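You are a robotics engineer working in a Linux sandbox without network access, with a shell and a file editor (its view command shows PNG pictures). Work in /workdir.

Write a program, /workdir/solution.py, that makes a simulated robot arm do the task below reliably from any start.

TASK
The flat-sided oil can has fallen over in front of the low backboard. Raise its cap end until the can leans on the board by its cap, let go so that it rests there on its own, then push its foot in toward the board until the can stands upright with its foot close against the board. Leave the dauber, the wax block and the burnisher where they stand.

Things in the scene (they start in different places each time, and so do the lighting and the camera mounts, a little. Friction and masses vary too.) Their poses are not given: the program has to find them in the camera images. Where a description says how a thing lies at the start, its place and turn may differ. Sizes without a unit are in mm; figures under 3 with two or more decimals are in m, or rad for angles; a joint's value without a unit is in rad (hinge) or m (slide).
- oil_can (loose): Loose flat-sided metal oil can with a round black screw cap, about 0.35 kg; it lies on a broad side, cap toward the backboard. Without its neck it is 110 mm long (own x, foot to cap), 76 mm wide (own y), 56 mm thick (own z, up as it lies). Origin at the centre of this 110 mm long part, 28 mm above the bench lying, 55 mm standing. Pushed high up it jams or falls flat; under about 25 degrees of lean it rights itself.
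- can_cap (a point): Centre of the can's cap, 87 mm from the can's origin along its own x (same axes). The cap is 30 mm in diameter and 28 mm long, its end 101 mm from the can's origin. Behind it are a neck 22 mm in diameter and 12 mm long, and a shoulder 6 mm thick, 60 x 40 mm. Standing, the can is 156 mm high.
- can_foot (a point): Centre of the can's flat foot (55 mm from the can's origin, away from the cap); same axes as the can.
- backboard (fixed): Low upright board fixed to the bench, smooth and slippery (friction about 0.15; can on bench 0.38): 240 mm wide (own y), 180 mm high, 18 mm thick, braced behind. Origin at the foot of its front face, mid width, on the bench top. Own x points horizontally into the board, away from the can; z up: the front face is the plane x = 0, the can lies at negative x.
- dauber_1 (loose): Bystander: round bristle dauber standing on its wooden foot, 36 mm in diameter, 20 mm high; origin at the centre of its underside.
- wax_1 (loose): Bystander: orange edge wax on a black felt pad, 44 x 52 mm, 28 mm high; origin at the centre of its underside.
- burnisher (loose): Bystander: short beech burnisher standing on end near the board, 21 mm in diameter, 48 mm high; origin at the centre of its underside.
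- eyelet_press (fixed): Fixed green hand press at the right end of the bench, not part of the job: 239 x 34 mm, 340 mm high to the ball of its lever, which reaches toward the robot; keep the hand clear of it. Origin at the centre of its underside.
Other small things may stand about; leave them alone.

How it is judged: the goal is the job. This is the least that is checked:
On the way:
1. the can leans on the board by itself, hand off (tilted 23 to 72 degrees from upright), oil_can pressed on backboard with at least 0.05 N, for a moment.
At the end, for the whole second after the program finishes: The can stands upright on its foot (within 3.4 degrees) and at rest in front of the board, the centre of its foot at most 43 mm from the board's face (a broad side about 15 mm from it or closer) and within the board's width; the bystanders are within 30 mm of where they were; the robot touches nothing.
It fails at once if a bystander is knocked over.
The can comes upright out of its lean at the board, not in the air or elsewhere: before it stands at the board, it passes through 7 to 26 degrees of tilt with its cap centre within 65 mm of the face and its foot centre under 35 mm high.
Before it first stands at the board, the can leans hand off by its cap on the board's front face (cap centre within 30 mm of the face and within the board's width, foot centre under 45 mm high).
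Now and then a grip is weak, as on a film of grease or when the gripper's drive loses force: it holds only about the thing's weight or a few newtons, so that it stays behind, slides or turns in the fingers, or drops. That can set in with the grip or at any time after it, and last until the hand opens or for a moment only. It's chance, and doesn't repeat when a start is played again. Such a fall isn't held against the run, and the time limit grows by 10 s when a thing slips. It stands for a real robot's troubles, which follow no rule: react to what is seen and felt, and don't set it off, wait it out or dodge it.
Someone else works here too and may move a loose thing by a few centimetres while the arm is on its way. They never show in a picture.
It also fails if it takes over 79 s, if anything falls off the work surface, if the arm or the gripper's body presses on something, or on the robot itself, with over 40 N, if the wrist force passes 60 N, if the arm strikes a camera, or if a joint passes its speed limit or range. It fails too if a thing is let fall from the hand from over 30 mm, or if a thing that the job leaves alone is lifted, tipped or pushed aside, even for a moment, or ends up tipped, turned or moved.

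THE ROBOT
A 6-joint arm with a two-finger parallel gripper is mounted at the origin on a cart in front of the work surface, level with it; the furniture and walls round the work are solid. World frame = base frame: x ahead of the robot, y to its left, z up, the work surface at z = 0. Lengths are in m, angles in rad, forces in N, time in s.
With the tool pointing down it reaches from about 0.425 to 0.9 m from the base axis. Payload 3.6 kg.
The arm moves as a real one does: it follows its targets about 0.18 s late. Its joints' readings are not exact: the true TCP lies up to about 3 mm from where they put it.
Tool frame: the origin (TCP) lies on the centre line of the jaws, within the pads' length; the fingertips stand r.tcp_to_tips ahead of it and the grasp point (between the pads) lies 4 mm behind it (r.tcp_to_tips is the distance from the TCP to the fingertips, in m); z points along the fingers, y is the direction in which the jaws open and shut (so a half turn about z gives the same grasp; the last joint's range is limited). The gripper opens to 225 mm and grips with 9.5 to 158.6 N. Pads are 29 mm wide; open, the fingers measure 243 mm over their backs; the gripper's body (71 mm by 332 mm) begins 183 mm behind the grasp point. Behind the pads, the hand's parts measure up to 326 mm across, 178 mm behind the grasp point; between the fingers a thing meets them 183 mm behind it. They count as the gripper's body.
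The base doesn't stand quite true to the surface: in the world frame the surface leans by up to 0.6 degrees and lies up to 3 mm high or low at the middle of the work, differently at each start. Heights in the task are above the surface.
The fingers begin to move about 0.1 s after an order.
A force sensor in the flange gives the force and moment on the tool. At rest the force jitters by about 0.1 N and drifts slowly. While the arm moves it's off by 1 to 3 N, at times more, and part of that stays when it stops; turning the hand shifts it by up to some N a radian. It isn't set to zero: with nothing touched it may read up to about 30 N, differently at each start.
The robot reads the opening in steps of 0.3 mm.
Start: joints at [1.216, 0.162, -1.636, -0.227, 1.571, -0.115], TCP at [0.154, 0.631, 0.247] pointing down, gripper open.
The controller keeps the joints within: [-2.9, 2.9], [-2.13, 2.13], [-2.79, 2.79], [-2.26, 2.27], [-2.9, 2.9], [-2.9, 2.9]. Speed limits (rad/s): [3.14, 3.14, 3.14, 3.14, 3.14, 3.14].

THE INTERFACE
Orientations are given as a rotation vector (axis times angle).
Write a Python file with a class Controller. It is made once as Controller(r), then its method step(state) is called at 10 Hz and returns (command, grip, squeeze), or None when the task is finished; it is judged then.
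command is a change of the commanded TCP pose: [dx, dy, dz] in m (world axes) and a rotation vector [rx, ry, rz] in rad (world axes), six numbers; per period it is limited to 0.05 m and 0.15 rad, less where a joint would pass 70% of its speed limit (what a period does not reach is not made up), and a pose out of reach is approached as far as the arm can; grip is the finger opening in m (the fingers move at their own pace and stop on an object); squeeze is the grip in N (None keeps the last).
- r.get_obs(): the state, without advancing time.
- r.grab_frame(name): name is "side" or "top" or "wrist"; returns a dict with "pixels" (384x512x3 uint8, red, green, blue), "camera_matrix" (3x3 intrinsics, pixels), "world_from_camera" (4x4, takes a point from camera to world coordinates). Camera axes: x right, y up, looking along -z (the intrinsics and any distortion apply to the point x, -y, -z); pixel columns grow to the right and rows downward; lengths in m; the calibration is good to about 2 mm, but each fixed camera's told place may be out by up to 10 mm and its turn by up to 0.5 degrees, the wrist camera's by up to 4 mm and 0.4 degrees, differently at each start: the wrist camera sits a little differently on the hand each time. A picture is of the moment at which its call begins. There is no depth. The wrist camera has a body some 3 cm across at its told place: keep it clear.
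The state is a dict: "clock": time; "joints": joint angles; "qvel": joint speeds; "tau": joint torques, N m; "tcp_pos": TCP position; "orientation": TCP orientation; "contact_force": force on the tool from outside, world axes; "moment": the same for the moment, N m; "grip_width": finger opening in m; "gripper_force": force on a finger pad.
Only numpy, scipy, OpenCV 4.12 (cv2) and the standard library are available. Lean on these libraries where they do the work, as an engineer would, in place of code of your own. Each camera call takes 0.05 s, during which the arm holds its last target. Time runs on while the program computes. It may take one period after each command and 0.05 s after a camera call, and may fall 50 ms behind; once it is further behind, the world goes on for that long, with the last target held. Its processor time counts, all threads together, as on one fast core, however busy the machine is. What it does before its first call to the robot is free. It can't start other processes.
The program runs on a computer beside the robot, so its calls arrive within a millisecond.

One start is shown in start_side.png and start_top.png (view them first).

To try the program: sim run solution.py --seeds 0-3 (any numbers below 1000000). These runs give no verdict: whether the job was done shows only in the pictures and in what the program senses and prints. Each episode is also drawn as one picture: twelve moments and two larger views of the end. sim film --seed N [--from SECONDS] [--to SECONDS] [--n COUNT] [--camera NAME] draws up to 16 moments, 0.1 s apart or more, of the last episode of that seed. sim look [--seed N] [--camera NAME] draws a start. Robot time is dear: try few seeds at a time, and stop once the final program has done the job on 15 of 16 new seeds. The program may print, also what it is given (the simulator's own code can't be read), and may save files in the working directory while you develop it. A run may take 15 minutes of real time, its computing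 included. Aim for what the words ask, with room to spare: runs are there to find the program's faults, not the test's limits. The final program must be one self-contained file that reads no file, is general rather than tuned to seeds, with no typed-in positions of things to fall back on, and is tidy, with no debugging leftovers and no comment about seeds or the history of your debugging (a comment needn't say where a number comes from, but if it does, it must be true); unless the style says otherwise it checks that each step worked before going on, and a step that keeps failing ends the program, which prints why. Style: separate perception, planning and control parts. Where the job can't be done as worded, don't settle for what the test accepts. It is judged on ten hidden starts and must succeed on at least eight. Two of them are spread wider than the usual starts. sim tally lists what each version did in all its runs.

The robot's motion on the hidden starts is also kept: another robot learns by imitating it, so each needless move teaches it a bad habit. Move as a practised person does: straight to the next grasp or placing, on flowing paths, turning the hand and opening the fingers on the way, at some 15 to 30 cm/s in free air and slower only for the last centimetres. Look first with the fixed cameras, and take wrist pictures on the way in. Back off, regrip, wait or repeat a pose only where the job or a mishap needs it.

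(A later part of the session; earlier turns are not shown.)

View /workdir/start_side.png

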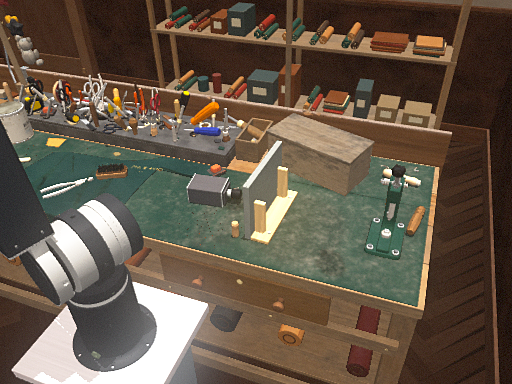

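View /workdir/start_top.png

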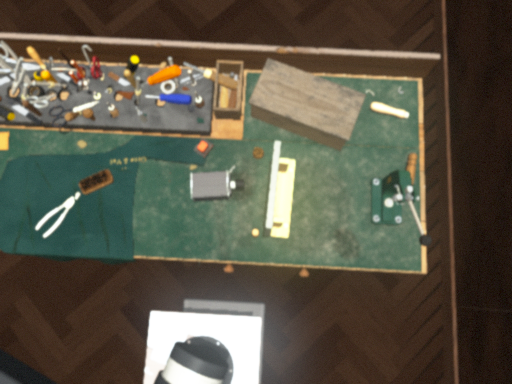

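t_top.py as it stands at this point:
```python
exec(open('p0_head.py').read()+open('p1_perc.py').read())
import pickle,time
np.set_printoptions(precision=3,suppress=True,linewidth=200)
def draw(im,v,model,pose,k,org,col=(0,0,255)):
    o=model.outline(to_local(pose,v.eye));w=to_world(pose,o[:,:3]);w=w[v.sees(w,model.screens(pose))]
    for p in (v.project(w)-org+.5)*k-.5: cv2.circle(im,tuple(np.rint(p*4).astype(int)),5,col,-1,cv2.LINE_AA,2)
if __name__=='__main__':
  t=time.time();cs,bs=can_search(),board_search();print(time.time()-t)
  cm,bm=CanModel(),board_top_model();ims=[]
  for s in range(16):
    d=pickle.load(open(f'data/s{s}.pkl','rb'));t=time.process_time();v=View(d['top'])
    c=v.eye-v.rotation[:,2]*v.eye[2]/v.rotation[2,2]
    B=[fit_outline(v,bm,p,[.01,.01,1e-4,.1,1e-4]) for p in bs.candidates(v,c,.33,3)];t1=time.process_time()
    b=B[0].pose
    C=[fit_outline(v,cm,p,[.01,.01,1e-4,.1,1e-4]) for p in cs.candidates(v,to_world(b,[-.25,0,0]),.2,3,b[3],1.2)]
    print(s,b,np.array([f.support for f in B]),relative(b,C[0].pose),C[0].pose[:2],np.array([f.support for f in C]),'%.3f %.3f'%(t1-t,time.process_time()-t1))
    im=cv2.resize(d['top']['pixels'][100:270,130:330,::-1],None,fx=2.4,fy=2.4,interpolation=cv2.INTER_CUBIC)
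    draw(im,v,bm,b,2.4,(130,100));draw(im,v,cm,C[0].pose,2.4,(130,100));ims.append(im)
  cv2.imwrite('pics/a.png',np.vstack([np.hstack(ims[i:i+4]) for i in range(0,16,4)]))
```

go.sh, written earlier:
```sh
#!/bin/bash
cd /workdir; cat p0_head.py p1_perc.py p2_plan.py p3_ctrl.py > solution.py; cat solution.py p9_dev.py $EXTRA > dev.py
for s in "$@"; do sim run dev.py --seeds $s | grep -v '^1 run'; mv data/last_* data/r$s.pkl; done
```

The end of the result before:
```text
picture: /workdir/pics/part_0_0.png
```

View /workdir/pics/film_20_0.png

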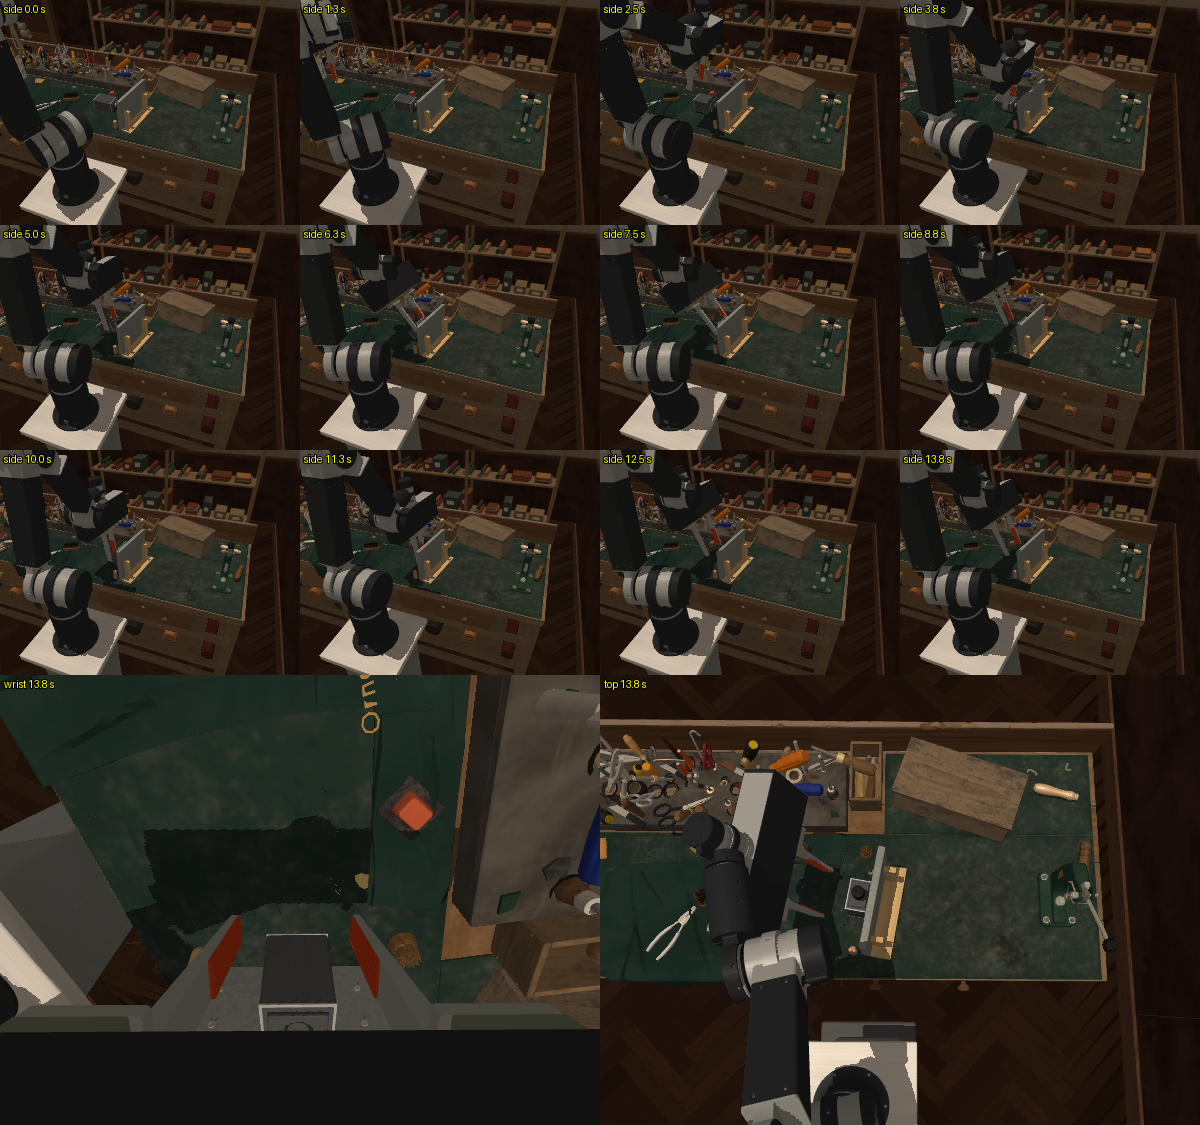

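```bash
cd /workdir; cat > summ.py <<'E'
import sys,itertools
from t_top import *
np.set_printoptions(precision=1,suppress=True,linewidth=220);U=np.array([1e3,1e3,1e3,1/DEG,1/DEG])
for s in sys.argv[1:]:
    L=pickle.load(open(f'data/r{s}.pkl','rb'));S=L['steps'];b=S[-1]['board']
    best=[max(g,key=lambda f:f['support']) for g in [list(g) for k,g in itertools.groupby(L['fits'],lambda f:(f['frame'],f['model']))]]
    print('seed',s,'bz %.1f'%(b[2]*1e3),'top board',(relative(b,S[0]['board'])*U)[[0,3]],'top can',(relative(b,S[0]['can'])*U)[[0,1,3]])
    print('  can sup',' '.join('%s%d'%(f['by'][5],f['support']*100) for f in best if f['model']=='CanModel'))
    print('  board',' '.join('%.1f/%d'%(relative(b,f['pose'])[0]*1e3,f['support']*100) for f in best if f['by']=='refine_board' and f['support']>0))
    print('  lying',[relative(b,f['pose'])[[0,1,2]].__mul__(1e3).round().astype(int).tolist() for f in best if f['by']=='fit_resting' and f['pose'][4]<.1][:9])
    print('  last',*[relative(b,f['pose'])*U for f in best if f['model']=='CanModel'][-4:])
    for k,g in itertools.groupby(enumerate(S),lambda l:l[1]['phase']):
        g=list(g)
        if 'feel' in k:
            i=g[-1][0];F=np.array([l['st']['contact_force'] for l in S[g[0][0]:i+4]]);print('  ',k,len(g),relative(b,hand_pose(S[i]['st']))*U,'dF',np.abs((F-F[0])@axes(b)).max(0))
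E
./go.sh 1 2 3 4 5; python3 summ.py 0 1 2 3 4 5; sim film --seed 1 --from 4 --to 13 --n 16
```

```text
seed 1: ran (16.19 s, 0.14 s of it while the program computed)
  peaks (forces smoothed over 0.04 s; joint_speed as a share of its limit): {'wrist_N': 8.33, 'joint_speed': 0.33}
  printed:
      9.5 s  let go: the can is leaning, 42 degrees from upright, cap -12 mm from the board
     14.7 s  pushed: the can is standing, foot -4 mm from the board
     14.7 s  the can stands at the board
seed 1 drawn, picture: /workdir/pics/film_21_1.png
seed 2: ran (13.9 s)
  peaks (forces smoothed over 0.04 s; joint_speed as a share of its limit): {'wrist_N': 16.77, 'joint_speed': 0.24}
  printed:
      8.2 s  let go: the can is leaning, 36 degrees from upright, cap 0 mm from the board
     12.5 s  pushed: the can is standing, foot 3 mm from the board
     12.5 s  the can stands at the board
seed 2 drawn, picture: /workdir/pics/film_22_2.png
seed 3: ran (14.14 s, 0.14 s of it while the program computed)
  peaks (forces smoothed over 0.04 s; joint_speed as a share of its limit): {'wrist_N': 21.61, 'joint_speed': 0.29}
  printed:
      8.3 s  let go: the can is leaning, 37 degrees from upright, cap -0 mm from the board
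     12.7 s  pushed: the can is standing, foot 4 mm from the board
     12.7 s  the can stands at the board
seed 3 drawn, picture: /workdir/pics/film_23_3.png
seed 4: ran (23.86 s, 0.06 s of it while the program computed)
  peaks (forces smoothed over 0.04 s; joint_speed as a share of its limit): {'wrist_N': 15.04, 'joint_speed': 0.26}
  printed:
      6.3 s  the can is slipping in the fingers; looking again
     10.3 s  the can is slipping in the fingers; looking again
     14.2 s  the can is slipping in the fingers; looking again
     18.2 s  the can is slipping in the fingers; looking again
     22.1 s  the can is slipping in the fingers; looking again
    Stopped: the lean failed 5 times.
seed 4 drawn, picture: /workdir/pics/film_24_4.png
seed 5: ran (18.31 s, 0.06 s of it while the program computed)
  peaks (forces smoothed over 0.04 s; joint_speed as a share of its limit): {'wrist_N': 12.13, 'joint_speed': 0.25}
  printed:
      5.3 s  the can is slipping in the fingers; looking again
     12.4 s  let go: the can is leaning, 37 degrees from upright, cap -7 mm from the board
     16.9 s  pushed: the can is standing, foot 2 mm from the board
     16.9 s  the can stands at the board
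seed 5 drawn, picture: /workdir/pics/film_25_5.png
seed 0 bz -0.5 top board [-6.4 -1.1] top can [-245.1   12.     5.9]
  can sup i80 e67 e91 e88 e80 e80 e89 h92 h81 h87 h87 h90 h92 h89 h87 h83 e79 e73
  board -0.3/100 -0.0/79 0.4/92 0.4/91 0.0/87
  lying [[-240, 0, 0], [-240, 0, -1], [-241, 0, 0], [-241, -1, -1], [-241, -1, 0], [-241, -1, 0]]
  last [-102.6    0.1    5.8   -1.    48.5] [-85.7   3.9   1.7  -0.3  52.3] [-83.3   3.2   0.6  -0.7  52.8] [-4.5  4.3  2.8 -0.3 90. ]
   lean_can/raise_to_board/feel 12 [-62.5   3.   79.9  -0.6  37.1] dF [ 8.2  4.5 19.1]
   push_can/feel 5 [-75.3   3.8  20.5  -0.    5.8] dF [17.3  1.2  2.1]
seed 1 bz 1.2 top board [-7.5 -0.1] top can [-263.2   -3.7   -2.5]
  can sup i82 e36 e73 e95 e61 e79 e77 e74 h85 h74 h67 h78 h94 h92 h85 h87 h87 e74 e66
  board 6.8/68 7.0/70 0.1/50 0.0/51 0.5/50 6.9/45
  lying [[-276, -2, -1], [-248, -1, -2], [-247, -2, -2], [-250, -2, -1], [-249, -2, -1], [-249, -2, 0], [-249, -3, -1]]
  last [-94.7  -0.    6.2  -0.2  48.9] [-82.8   0.2  -4.1   0.2  49.1] [-82.2   1.   -4.7   0.8  48.2] [ 3.6  1.5  0.3  0.9 90. ]
   lean_can/raise_to_board/feel 24 [-61.9   0.6  75.1  -0.   36.9] dF [ 1.9  2.7 12.9]
   push_can/feel 15 [-64.8   0.7  20.4   0.    5.9] dF [4.4 1.7 1.5]
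seed 2 bz -4.2 top board [-8.  -0.5] top can [-251.    26.3  -16.2]
  can sup i72 e70 e84 e95 e93 e90 e90 h83 h87 h78 h74 h94 h81 h74 h81 h92 e88 e74
  board -0.2/94 0.3/100 0.4/75 0.3/100 0.1/100 0.0/87
  lying [[-246, 16, 3], [-245, 15, 2], [-246, 15, 1], [-247, 14, 0], [-247, 14, 0], [-247, 14, 0]]
  last [-103.2   -2.4    3.8   -0.5   48.2] [-81.2   2.1   1.5  -0.3  53.7] [-80.    3.1   1.2  -0.6  54.5] [-3.2  3.6  2.2  0.2 90. ]
   lean_can/raise_to_board/feel 12 [-60.    0.7  80.   -0.1  37.7] dF [ 5.9  2.4 11.3]
   push_can/feel 5 [-74.8   3.7  20.5   0.    5.9] dF [14.3  4.1  7.1]
seed 3 bz -6.3 top board [ 1.4 -0.5] top can [-258.    14.   -13.1]
  can sup i75 e63 e92 e93 e88 e84 e85 h92 h92 h92 h89 h85 h81 h87 h89 h85 e68 e74
  board 1.8/70 0.3/100 0.5/54 0.6/100 0.7/100 0.0/83
  lying [[-265, 9, 6], [-265, 10, 4], [-265, 10, 2], [-266, 9, 0], [-266, 9, 0], [-266, 9, 0]]
  last [-106.6    2.     7.9   -0.5   47.4] [-83.6   0.1   0.5  -0.3  52.3] [-81.2  -0.8  -0.3   0.   53.5] [-3.7 -0.5  2.5 -0.3 90. ]
   lean_can/raise_to_board/feel 11 [-64.1  -0.3  80.1  -0.1  35.5] dF [10.   8.6 20.3]
   push_can/feel 5 [-74.9  -0.6  20.2  -0.    5.8] dF [13.2  4.3  8.5]
seed 4 bz -2.0 top board [-6.4 -1. ] top can [-246.1   12.3  -13.4]
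  can sup i72 e57 e86 e96 e91 e95 e92 h89 h82 h82 h64 h61 h85 e84 e72 e85 e88 e90 h85 h86 h83 h64 h64 h88 e86 e89 e92 e88 e88 h87 h77 h83 h63 h59 h86 e82 e85 e88 e88 e90 h84 h83 h84 h64 h67 h86 e86 e86 e90 e87 e92 h82 h80 h80 h64 h59 h84 e85
  board -2.7/100 0.2/86 -2.1/100 -0.1/85 0.0/85
  lying [[-247, 15, 1], [-246, 14, 0], [-246, 15, -1], [-247, 14, -1], [-247, 14, 0], [-247, 14, 0], [-207, 3, 0], [-207, 3, 0], [-207, 4, 1]]
  last [-166.8   -1.2   18.2   -0.4   14.5] [-162.9   -0.5   18.3   -0.4   18. ] [-182.4    0.7    4.8   -0.1    1.3] [-181.8    0.2   -0.3   -0.2    0. ]
seed 5 bz -0.9 top board [-0.2 -1.2] top can [-261.4   17.4  -17. ]
  can sup i77 e44 e68 e95 e91 e98 e89 e94 h88 h86 h46 e78 e78 e50 e71 e88 h82 h80 h80 h85 h84 h84 h84 h83 h86 e71 e77
  board 1.6/97 1.0/100 -1.1/83 -0.3/100 -0.5/100 0.0/87
  lying [[-253, 11, 1], [-261, 14, 0], [-261, 14, -1], [-262, 14, -2], [-261, 13, 0], [-262, 13, -1], [-262, 13, -2], [-264, 5, -2], [-264, 6, -2]]
  last [-105.7   -0.9    6.    -1.    47.7] [-82.5   1.1  -0.7  -0.3  49.7] [-76.5   1.6  -1.9   0.5  53.1] [-1.8  2.   1.9  0.2 90. ]
   lean_can/raise_to_board/feel 22 [-58.5   0.8  77.7  -0.3  42. ] dF [ 1.5  4.2 15.9]
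   push_can/feel 7 [-70.6   1.2  20.4  -0.    5.9] dF [10.7  3.   5.4]
picture: /workdir/pics/part_1_1.png
```

```bash
cd /workdir; python3 show.py 4 fp 3.5 7; cp pics/a.png pics/b.png; python3 show.py 5 fp 2 12.5; cp pics/a.png pics/c.png;python3 show.py 1 fp 2 16; python3 show.py 1 s 6 10
```

View /workdir/pics/b.png

View /workdir/pics/c.png

View /workdir/pics/a.png

```text
6 3.56 fit_resting [-246.7   14.4   -0.9  -10.9   -0. ] [-247.1   14.4   -0.5  -11.    -0. ] 0.95
7 4.21 fit_resting [-247.1   14.4   -0.5  -11.    -0. ] [-247.3   13.7    0.1  -11.    -0. ] 0.92
8 4.46 find_held [-246.9   13.    -0.2  -10.8    0.3] [-251.    13.1    6.7  -11.    -5.2] 0.89
8 4.46 refine_board [-6.4  0.1 -0.5 -1.   0. ] [-6.4  0.1 -0.5 -1.   0. ] 0.00
9 4.71 find_held [-241.2    7.     4.3   -8.8    2.6] [-244.1    6.6    8.4   -8.9   -0.9] 0.82
9 4.71 refine_board [-6.4  0.1 -0.5 -1.   0. ] [-6.4  0.1 -0.5 -1.   0. ] 0.00
10 4.96 find_held [-228.2    4.     5.2   -6.3    9.6] [-231.8    3.6    9.4   -6.4    6. ] 0.82
10 4.96 refine_board [-6.4  0.1 -0.5 -1.   0. ] [-6.4  0.1 -0.5 -1.   0. ] 0.00
11 5.21 find_held [-231.8    3.6    9.4   -6.4    6. ] [-216.5    2.2   13.    -4.4   12.8] 0.65
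12 5.46 find_held [-216.5    2.2   -0.5   -4.4   -0. ] [-210.6    2.1   11.2   -3.9   15.8] 0.62
13 6.31 find_held [-210.8    4.7    5.3   -1.     0.9] [-208.2    3.5    5.7   -0.9    1.4] 0.85
14 6.66 fit_resting [-208.2    3.5   -0.5   -0.9   -0. ] [-206.7    3.3   -0.3   -1.     0. ] 0.84
15 6.91 fit_resting [-206.7    3.3   -0.3   -1.     0. ] [-206.6    3.3   -0.4   -0.9    0. ] 0.72
2 2.26 fit_resting [-261.4   17.4    0.9  -17.     0. ] [-252.6   11.2    0.9  -14.7    0. ] 0.44
3 2.51 fit_resting [-265.1   -5.5    0.9   -6.8   -0. ] [-261.    13.6    0.4  -15.5   -0. ] 0.69
4 2.76 fit_resting [-261.    13.6    0.4  -15.5   -0. ] [-260.9   14.1   -0.8  -15.9   -0. ] 0.96
5 3.01 fit_resting [-260.9   14.1   -0.8  -15.9   -0. ] [-261.8   13.6   -1.7  -15.7   -0. ] 0.92
6 3.26 fit_resting [-261.8   13.6   -1.7  -15.7   -0. ] [-261.    13.5   -0.1  -15.8   -0. ] 0.98
7 3.51 fit_resting [-261.    13.5   -0.1  -15.8   -0. ] [-262.    13.3   -1.3  -15.7   -0. ] 0.90
8 4.06 fit_resting [-262.    13.3   -1.3  -15.7   -0. ] [-261.9   13.5   -2.2  -16.1   -0. ] 0.94
9 4.31 find_held [-262.3   11.5   -2.4  -15.5    0.3] [-268.1   13.1   10.3  -15.9   -8. ] 0.88
10 4.56 find_held [-259.7   11.3    0.4  -14.7    1.4] [-265.8   12.8   13.1  -15.1   -6.8] 0.87
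11 5.31 find_held [-267.     5.9    3.1   -1.9   -1. ] [-266.6    5.6    4.4   -2.1   -1.2] 0.46
12 5.66 fit_resting [-265.8   12.8   -1.3  -15.1   -0. ] [-263.9    5.    -2.1   -1.5   -0. ] 0.79
13 5.91 fit_resting [-265.4   24.5   -1.3  -14.3   -0. ] [-264.     5.7   -2.1   -1.7   -0. ] 0.79
14 6.16 fit_resting [-264.     5.7   -2.1   -1.7   -0. ] [-264.5    4.5   -1.3   -1.2   -0. ] 0.51
15 6.41 fit_resting [-264.5    4.5   -1.3   -1.2   -0. ] [-264.9    5.5    0.    -1.6   -0. ] 0.72
16 7.06 fit_resting [-264.9    5.5    0.    -1.6   -0. ] [-264.9    4.4   -1.6   -1.4   -0. ] 0.88
17 7.31 find_held [-264.6    2.1   -1.5   -1.4    0.3] [-269.8    1.9    7.3   -1.6   -7.1] 0.82
17 7.31 refine_board [-0.2  0.   0.  -1.2  0. ] [-0.2  0.   0.  -1.2  0. ] 0.00
18 7.56 find_held [-257.9    1.4    9.3   -1.5    1.5] [-261.7    1.1   15.5   -1.7   -3.4] 0.80
18 7.56 refine_board [-0.2  0.   0.  -1.2  0. ] [-0.2  0.   0.  -1.2  0. ] 0.00
19 7.81 find_held [-242.1    0.6   11.6   -1.3    7.8] [-244.8    0.3   15.2   -1.6    5.2] 0.80
19 7.81 refine_board [-0.2  0.   0.  -1.2  0. ] [-0.2  0.   0.  -1.2  0. ] 0.00
20 8.06 find_held [-220.9    0.9   11.9   -1.3   16.2] [-221.     0.4   12.1   -1.4   16.2] 0.85
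20 8.06 refine_board [-0.2  0.   0.  -1.2  0. ] [ 1.6 -0.   0.  -1.   0. ] 0.97
21 8.31 find_held [-193.3    1.1   10.8   -1.2   25.5] [-192.4    0.6   10.4   -1.4   26.2] 0.85
21 8.31 refine_board [ 1.6 -0.   0.  -1.   0. ] [ 1.  -0.   0.  -0.9  0. ] 1.00
22 8.56 find_held [-156.4    0.1    8.3   -1.    34.7] [-155.4   -0.4    7.8   -1.2   35.1] 0.85
22 8.56 refine_board [ 1.  -0.   0.  -0.9  0. ] [ 1.  -0.   0.  -0.9  0. ] 0.00
23 8.81 find_held [-124.    -0.7    6.4   -1.    42.9] [-123.7   -1.4    6.3   -1.    42.8] 0.85
23 8.81 refine_board [ 1.  -0.   0.  -0.9  0. ] [-1.1  0.  -0.  -0.6  0. ] 0.83
24 9.06 find_held [-105.6   -0.2    6.    -0.8   47.9] [-105.7   -0.9    6.    -1.    47.7] 0.84
24 9.06 refine_board [-1.1  0.  -0.  -0.6  0. ] [-0.3 -0.  -0.  -0.3  0. ] 1.00
25 11.41 find_held [-81.4   1.8  -1.9  -0.2  50.2] [-82.5   1.1  -0.7  -0.3  49.7] 0.87
26 12.36 fit_resting [-82.5   1.1  -0.7  -0.3  49.7] [-76.5   1.6  -1.9   0.5  53.1] 0.71
26 12.36 refine_board [-0.3 -0.  -0.  -0.3  0. ] [-0.5  0.  -0.  -0.   0. ] 1.00
2 2.16 fit_resting [-286.8  -19.4   -1.2   10.9   -0. ] [-276.    -1.6   -0.5   -0.6    0. ] 0.37
3 2.41 fit_resting [-263.2   -3.7   -1.2   -2.5   -0. ] [-247.5   -1.2   -1.6   -2.    -0. ] 0.73
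4 2.66 fit_resting [-247.5   -1.2   -1.6   -2.    -0. ] [-247.5   -1.8   -2.2   -2.1   -0. ] 0.96
5 2.91 fit_resting [-247.5   -1.8   -2.2   -2.1   -0. ] [-249.6   -1.9   -1.3   -2.1   -0. ] 0.62
6 3.16 fit_resting [-249.6   -1.9   -1.3   -2.1   -0. ] [-249.1   -2.2   -0.6   -2.    -0. ] 0.79
7 3.41 fit_resting [-249.1   -2.2   -0.6   -2.    -0. ] [-249.4   -2.2    0.    -2.1   -0. ] 0.78
8 3.96 fit_resting [-249.4   -2.2    0.    -2.1   -0. ] [-249.2   -2.8   -1.2   -2.1   -0. ] 0.75
9 4.21 find_held [-247.1   -3.    -1.4   -1.9    0.5] [-247.1   -4.    -3.9   -1.9   -0.8] 0.85
9 4.21 refine_board [-7.5  0.   0.  -0.1  0. ] [-7.5  0.   0.  -0.1  0. ] 0.00
10 4.46 find_held [-241.    -6.1    3.    -1.7    4.5] [-242.4   -6.4    7.2   -1.9    1.6] 0.74
10 4.46 refine_board [-7.5  0.   0.  -0.1  0. ] [-7.5  0.   0.  -0.1  0. ] 0.00
11 4.71 find_held [-226.1   -3.2    7.6   -1.1   11.6] [-227.8   -3.6   10.5   -1.2   10. ] 0.68
11 4.71 refine_board [-7.5  0.   0.  -0.1  0. ] [-7.5  0.   0.  -0.1  0. ] 0.00
12 4.96 find_held [-207.6   -1.9    8.9   -0.7   20. ] [-206.7   -2.6    7.6   -0.7   20.5] 0.79
12 4.96 refine_board [-7.5  0.   0.  -0.1  0. ] [ 6.8 -0.   0.  -0.1  0. ] 0.69
13 5.21 find_held [-181.5    1.3    9.1   -0.4   29.2] [-179.1    0.4    6.5   -0.3   30.2] 0.94
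13 5.21 refine_board [ 6.8 -0.   0.  -0.1  0. ] [ 7.  -0.   0.  -0.1  0. ] 0.70
14 5.46 find_held [-144.3    3.     7.3   -0.2   38.1] [-142.5    2.2    5.8   -0.1   38.6] 0.93
14 5.46 refine_board [ 7.  -0.   0.  -0.1  0. ] [ 7.  -0.   0.  -0.1  0. ] 0.00
15 5.71 find_held [-109.9    0.7    6.6   -0.1   45.3] [-109.4    0.1    6.3   -0.1   45.3] 0.85
15 5.71 refine_board [ 7.  -0.   0.  -0.1  0. ] [ 0.1 -0.   0.  -0.   0. ] 0.50
16 5.96 find_held [-95.    0.4   6.4  -0.1  48.9] [-94.7  -0.    6.2  -0.2  48.9] 0.87
16 5.96 refine_board [ 7.  -0.   0.  -0.1  0. ] [0. 0. 0. 0. 0.] 0.52
17 8.51 find_held [-81.3   0.8  -4.6   0.   50.1] [-82.8   0.2  -4.1   0.2  49.1] 0.87
18 9.46 fit_resting [-82.8   0.2  -4.1   0.2  49.1] [-82.2   1.   -4.7   0.8  48.2] 0.75
18 9.46 refine_board [0. 0. 0. 0. 0.] [0.5 0.  0.  0.1 0. ] 0.50
19 14.71 fit_resting [ 0.   0.4 -0.   0.  90. ] [ 3.6  1.5  0.3  0.9 90. ] 0.67
19 14.71 refine_board [0. 0. 0. 0. 0.] [6.9 0.  0.  0.  0. ] 0.46
6.11 [-76.3  -0.   84.5   0.   36.8] [-72.5   0.4  85.2  -0.1  36.5] F [-4.4  2.3 -3.9] w75.9 g25 cpu0 lean_can/raise_to_board/feel
6.21 [-74.1  -0.   84.5   0.   36.8] [-75.3   1.3  85.7  -0.   36.7] F [-6.3  3.3 -0.8] w75.9 g25 cpu0 lean_can/raise_to_board/feel
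6.31 [-71.9  -0.   84.5   0.   36.8] [-76.4   0.4  84.8   0.   36.7] F [-5.7  2.1 -3.5] w75.9 g25 cpu0 lean_can/raise_to_board/feel
6.41 [-69.7  -0.   84.5   0.   36.8] [-76.1   0.4  85.    0.   36.8] F [-4.9  2.3 -2.6] w75.9 g25 cpu0 lean_can/raise_to_board/feel
6.51 [-67.5  -0.   84.5   0.   36.8] [-75.4   0.1  84.6  -0.1  36.8] F [-5.   1.8 -3.8] w75.9 g25 cpu0 lean_can/raise_to_board/feel
6.61 [-65.3  -0.   84.5   0.   36.8] [-73.2   0.7  85.   -0.   36.8] F [-5.5  2.7 -3. ] w75.9 g25 cpu0 lean_can/raise_to_board/feel
6.71 [-63.1  -0.   84.5   0.   36.8] [-70.4   0.5  85.    0.   36.8] F [-4.7  1.6 -1.9] w75.9 g25 cpu0 lean_can/raise_to_board/feel
6.81 [-62.5  -0.   84.5   0.   36.8] [-67.7   0.3  84.9   0.   36.8] F [-5.6  2.8 -3.4] w75.9 g25 cpu0 lean_can/raise_to_board/feel
6.91 [-62.5  -0.   84.5   0.   36.8] [-65.2   0.3  85.   -0.   36.8] F [-5.   2.3 -3.1] w75.9 g25 cpu0 lean_can/raise_to_board/feel
7.01 [-62.5  -0.   84.5   0.   36.8] [-63.6   0.2  84.9  -0.   36.8] F [-4.8  2.6 -2.7] w75.9 g25 cpu1 lean_can/raise_to_board/feel
7.11 [-62.5  -0.   84.5   0.   36.8] [-63.    0.1  85.   -0.   36.8] F [-5.4  2.8 -2.5] w75.9 g25 cpu0 lean_can/raise_to_board/feel
7.21 [-62.5  -0.   84.5   0.   36.8] [-62.7   0.2  85.   -0.   36.8] F [-5.   2.5 -2.8] w75.9 g25 cpu0 lean_can/raise_to_board/feel
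7.31 [-62.5  -0.   84.5   0.   36.8] [-62.7   0.1  85.   -0.   36.8] F [-5.3  2.6 -2.5] w75.9 g25 cpu0 lean_can/raise_to_board/feel
7.41 [-62.5  -0.   84.5   0.   36.8] [-62.7   0.2  85.    0.   36.8] F [-5.   2.5 -2.6] w75.9 g25 cpu0 lean_can/raise_to_board/feel
7.51 [-62.5  -0.   84.5   0.   36.8] [-62.6   0.2  85.   -0.   36.8] F [-5.1  2.4 -2.6] w75.9 g25 cpu0 lean_can/raise_to_board/feel
7.61 [-62.5  -0.   84.5   0.   36.8] [-62.7   0.2  85.    0.   36.8] F [-5.3  2.6 -2.7] w75.9 g25 cpu0 lean_can/raise_to_board/feel
7.71 [-62.5  -0.   82.3   0.   36.8] [-62.7   0.2  85.    0.   36.8] F [-5.3  2.7 -2.7] w75.9 g25 cpu0 lean_can/raise_to_board/feel
7.81 [-62.5  -0.   80.1   0.   36.8] [-62.6   0.2  84.9   0.   36.8] F [-5.3  2.6 -2.1] w75.9 g25 cpu0 lean_can/raise_to_board/feel
7.91 [-62.5  -0.   77.9   0.   36.8] [-62.7   0.3  83.8   0.   36.8] F [-4.9  2.5 -2.1] w75.9 g25 cpu0 lean_can/raise_to_board/feel
8.01 [-62.5  -0.   75.7   0.   36.8] [-62.7   0.2  81.9   0.   36.8] F [-5.3  2.4 -2. ] w75.9 g25 cpu0 lean_can/raise_to_board/feel
8.11 [-62.5  -0.   73.5   0.   36.8] [-62.7   0.2  79.7   0.   36.8] F [-5.1  2.7 -2.2] w75.9 g25 cpu0 lean_can/raise_to_board/feel
8.21 [-62.5  -0.   72.5   0.   36.8] [-62.7   0.2  77.6   0.   36.8] F [-5.5  2.7 -2.9] w75.9 g25 cpu0 lean_can/raise_to_board/feel
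8.31 [-62.5  -0.   72.5   0.   36.8] [-62.6   0.2  75.6   0.   36.8] F [-5.4  1.6  0.8] w75.9 g25 cpu0 lean_can/raise_to_board/feel
8.41 [-62.5  -0.   75.1   0.   36.8] [-61.9   0.6  75.1  -0.   36.9] F [-5.   0.1  8.2] w75.9 g25 cpu0 lean_can/raise_to_board/feel
8.51 [-62.5  -0.   75.1   0.   36.8] [-61.6   0.8  74.9   0.   37. ] F [-5.2 -0.4  9. ] w75.9 g25 cpu11 lean_can/open_fingers/wait
8.66 [-62.5  -0.   75.1   0.   36.8] [-61.6   0.8  74.9   0.   37. ] F [-5.1  0.   8.8] w75.9 g25 cpu0 lean_can/open_fingers/wait
8.76 [-62.5  -0.   75.1   0.   36.8] [-61.7   0.6  74.7   0.   37. ] F [-5.4  2.9  2.5] w84.2 g0 cpu0 lean_can/open_fingers/wait
8.86 [-66.1  -0.   79.9   0.   36.8] [-61.7  -0.5  73.9   0.   36.9] F [-5.   2.5  1.9] w97.2 g0 cpu0 lean_can/follow
8.96 [-73.3  -0.   89.5   0.   36.8] [-61.7  -1.1  74.5   0.   36.9] F [-5.3  3.   1.2] w103.0 g0 cpu1 lean_can/follow
9.06 [-83.4  -0.  103.1   0.   36.8] [-62.6  -3.9  76.3   0.1  36.9] F [-2.7  2.4 -1.4] w103.9 g0 cpu0 lean_can/follow
9.16 [-93.3  -0.  116.3   0.   36.8] [-67.2  -4.2  82.7   0.1  36.9] F [-3.8  2.5  0.5] w103.9 g0 cpu0 lean_can/follow
9.26 [-100.5   -0.   125.8    0.    36.8] [-74.8  -3.7  93.2   0.1  36.9] F [-4.5  3.3  0.9] w103.9 g0 cpu0 lean_can/follow
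9.36 [-101.4   -0.   127.1    0.    36.8] [-83.7  -3.3 105.3   0.1  36.9] F [-4.3  2.1  1.6] w103.9 g0 cpu0 lean_can/follow
9.46 [-109.7    0.   120.3    0.    33.4] [-91.4  -3.  116.    0.1  36.9] F [-6.8  2.6  2. ] w103.9 g0 cpu20 push_can/follow
9.61 [-118.5    0.1  113.     0.    29.8] [-97.8  -3.  122.9   0.   36.6] F [-4.3  2.1  1.6] w103.9 g0 cpu0 push_can/follow
9.71 [-127.4    0.1  105.7    0.    26.2] [-105.8   -2.   120.8   -0.2   34.8] F [-5.9  3.8  3.2] w95.6 g0 cpu0 push_can/follow
9.81 [-136.2    0.2   98.5    0.    22.6] [-114.    -3.2  114.4   -0.1   31.9] F [-3.4  3.5  3.1] w82.8 g0 cpu0 push_can/follow
9.91 [-144.9    0.2   91.     0.    19. ] [-122.6   -3.   107.8   -0.1   28.5] F [-4.   2.6  1. ] w69.2 g0 cpu0 push_can/follow
```

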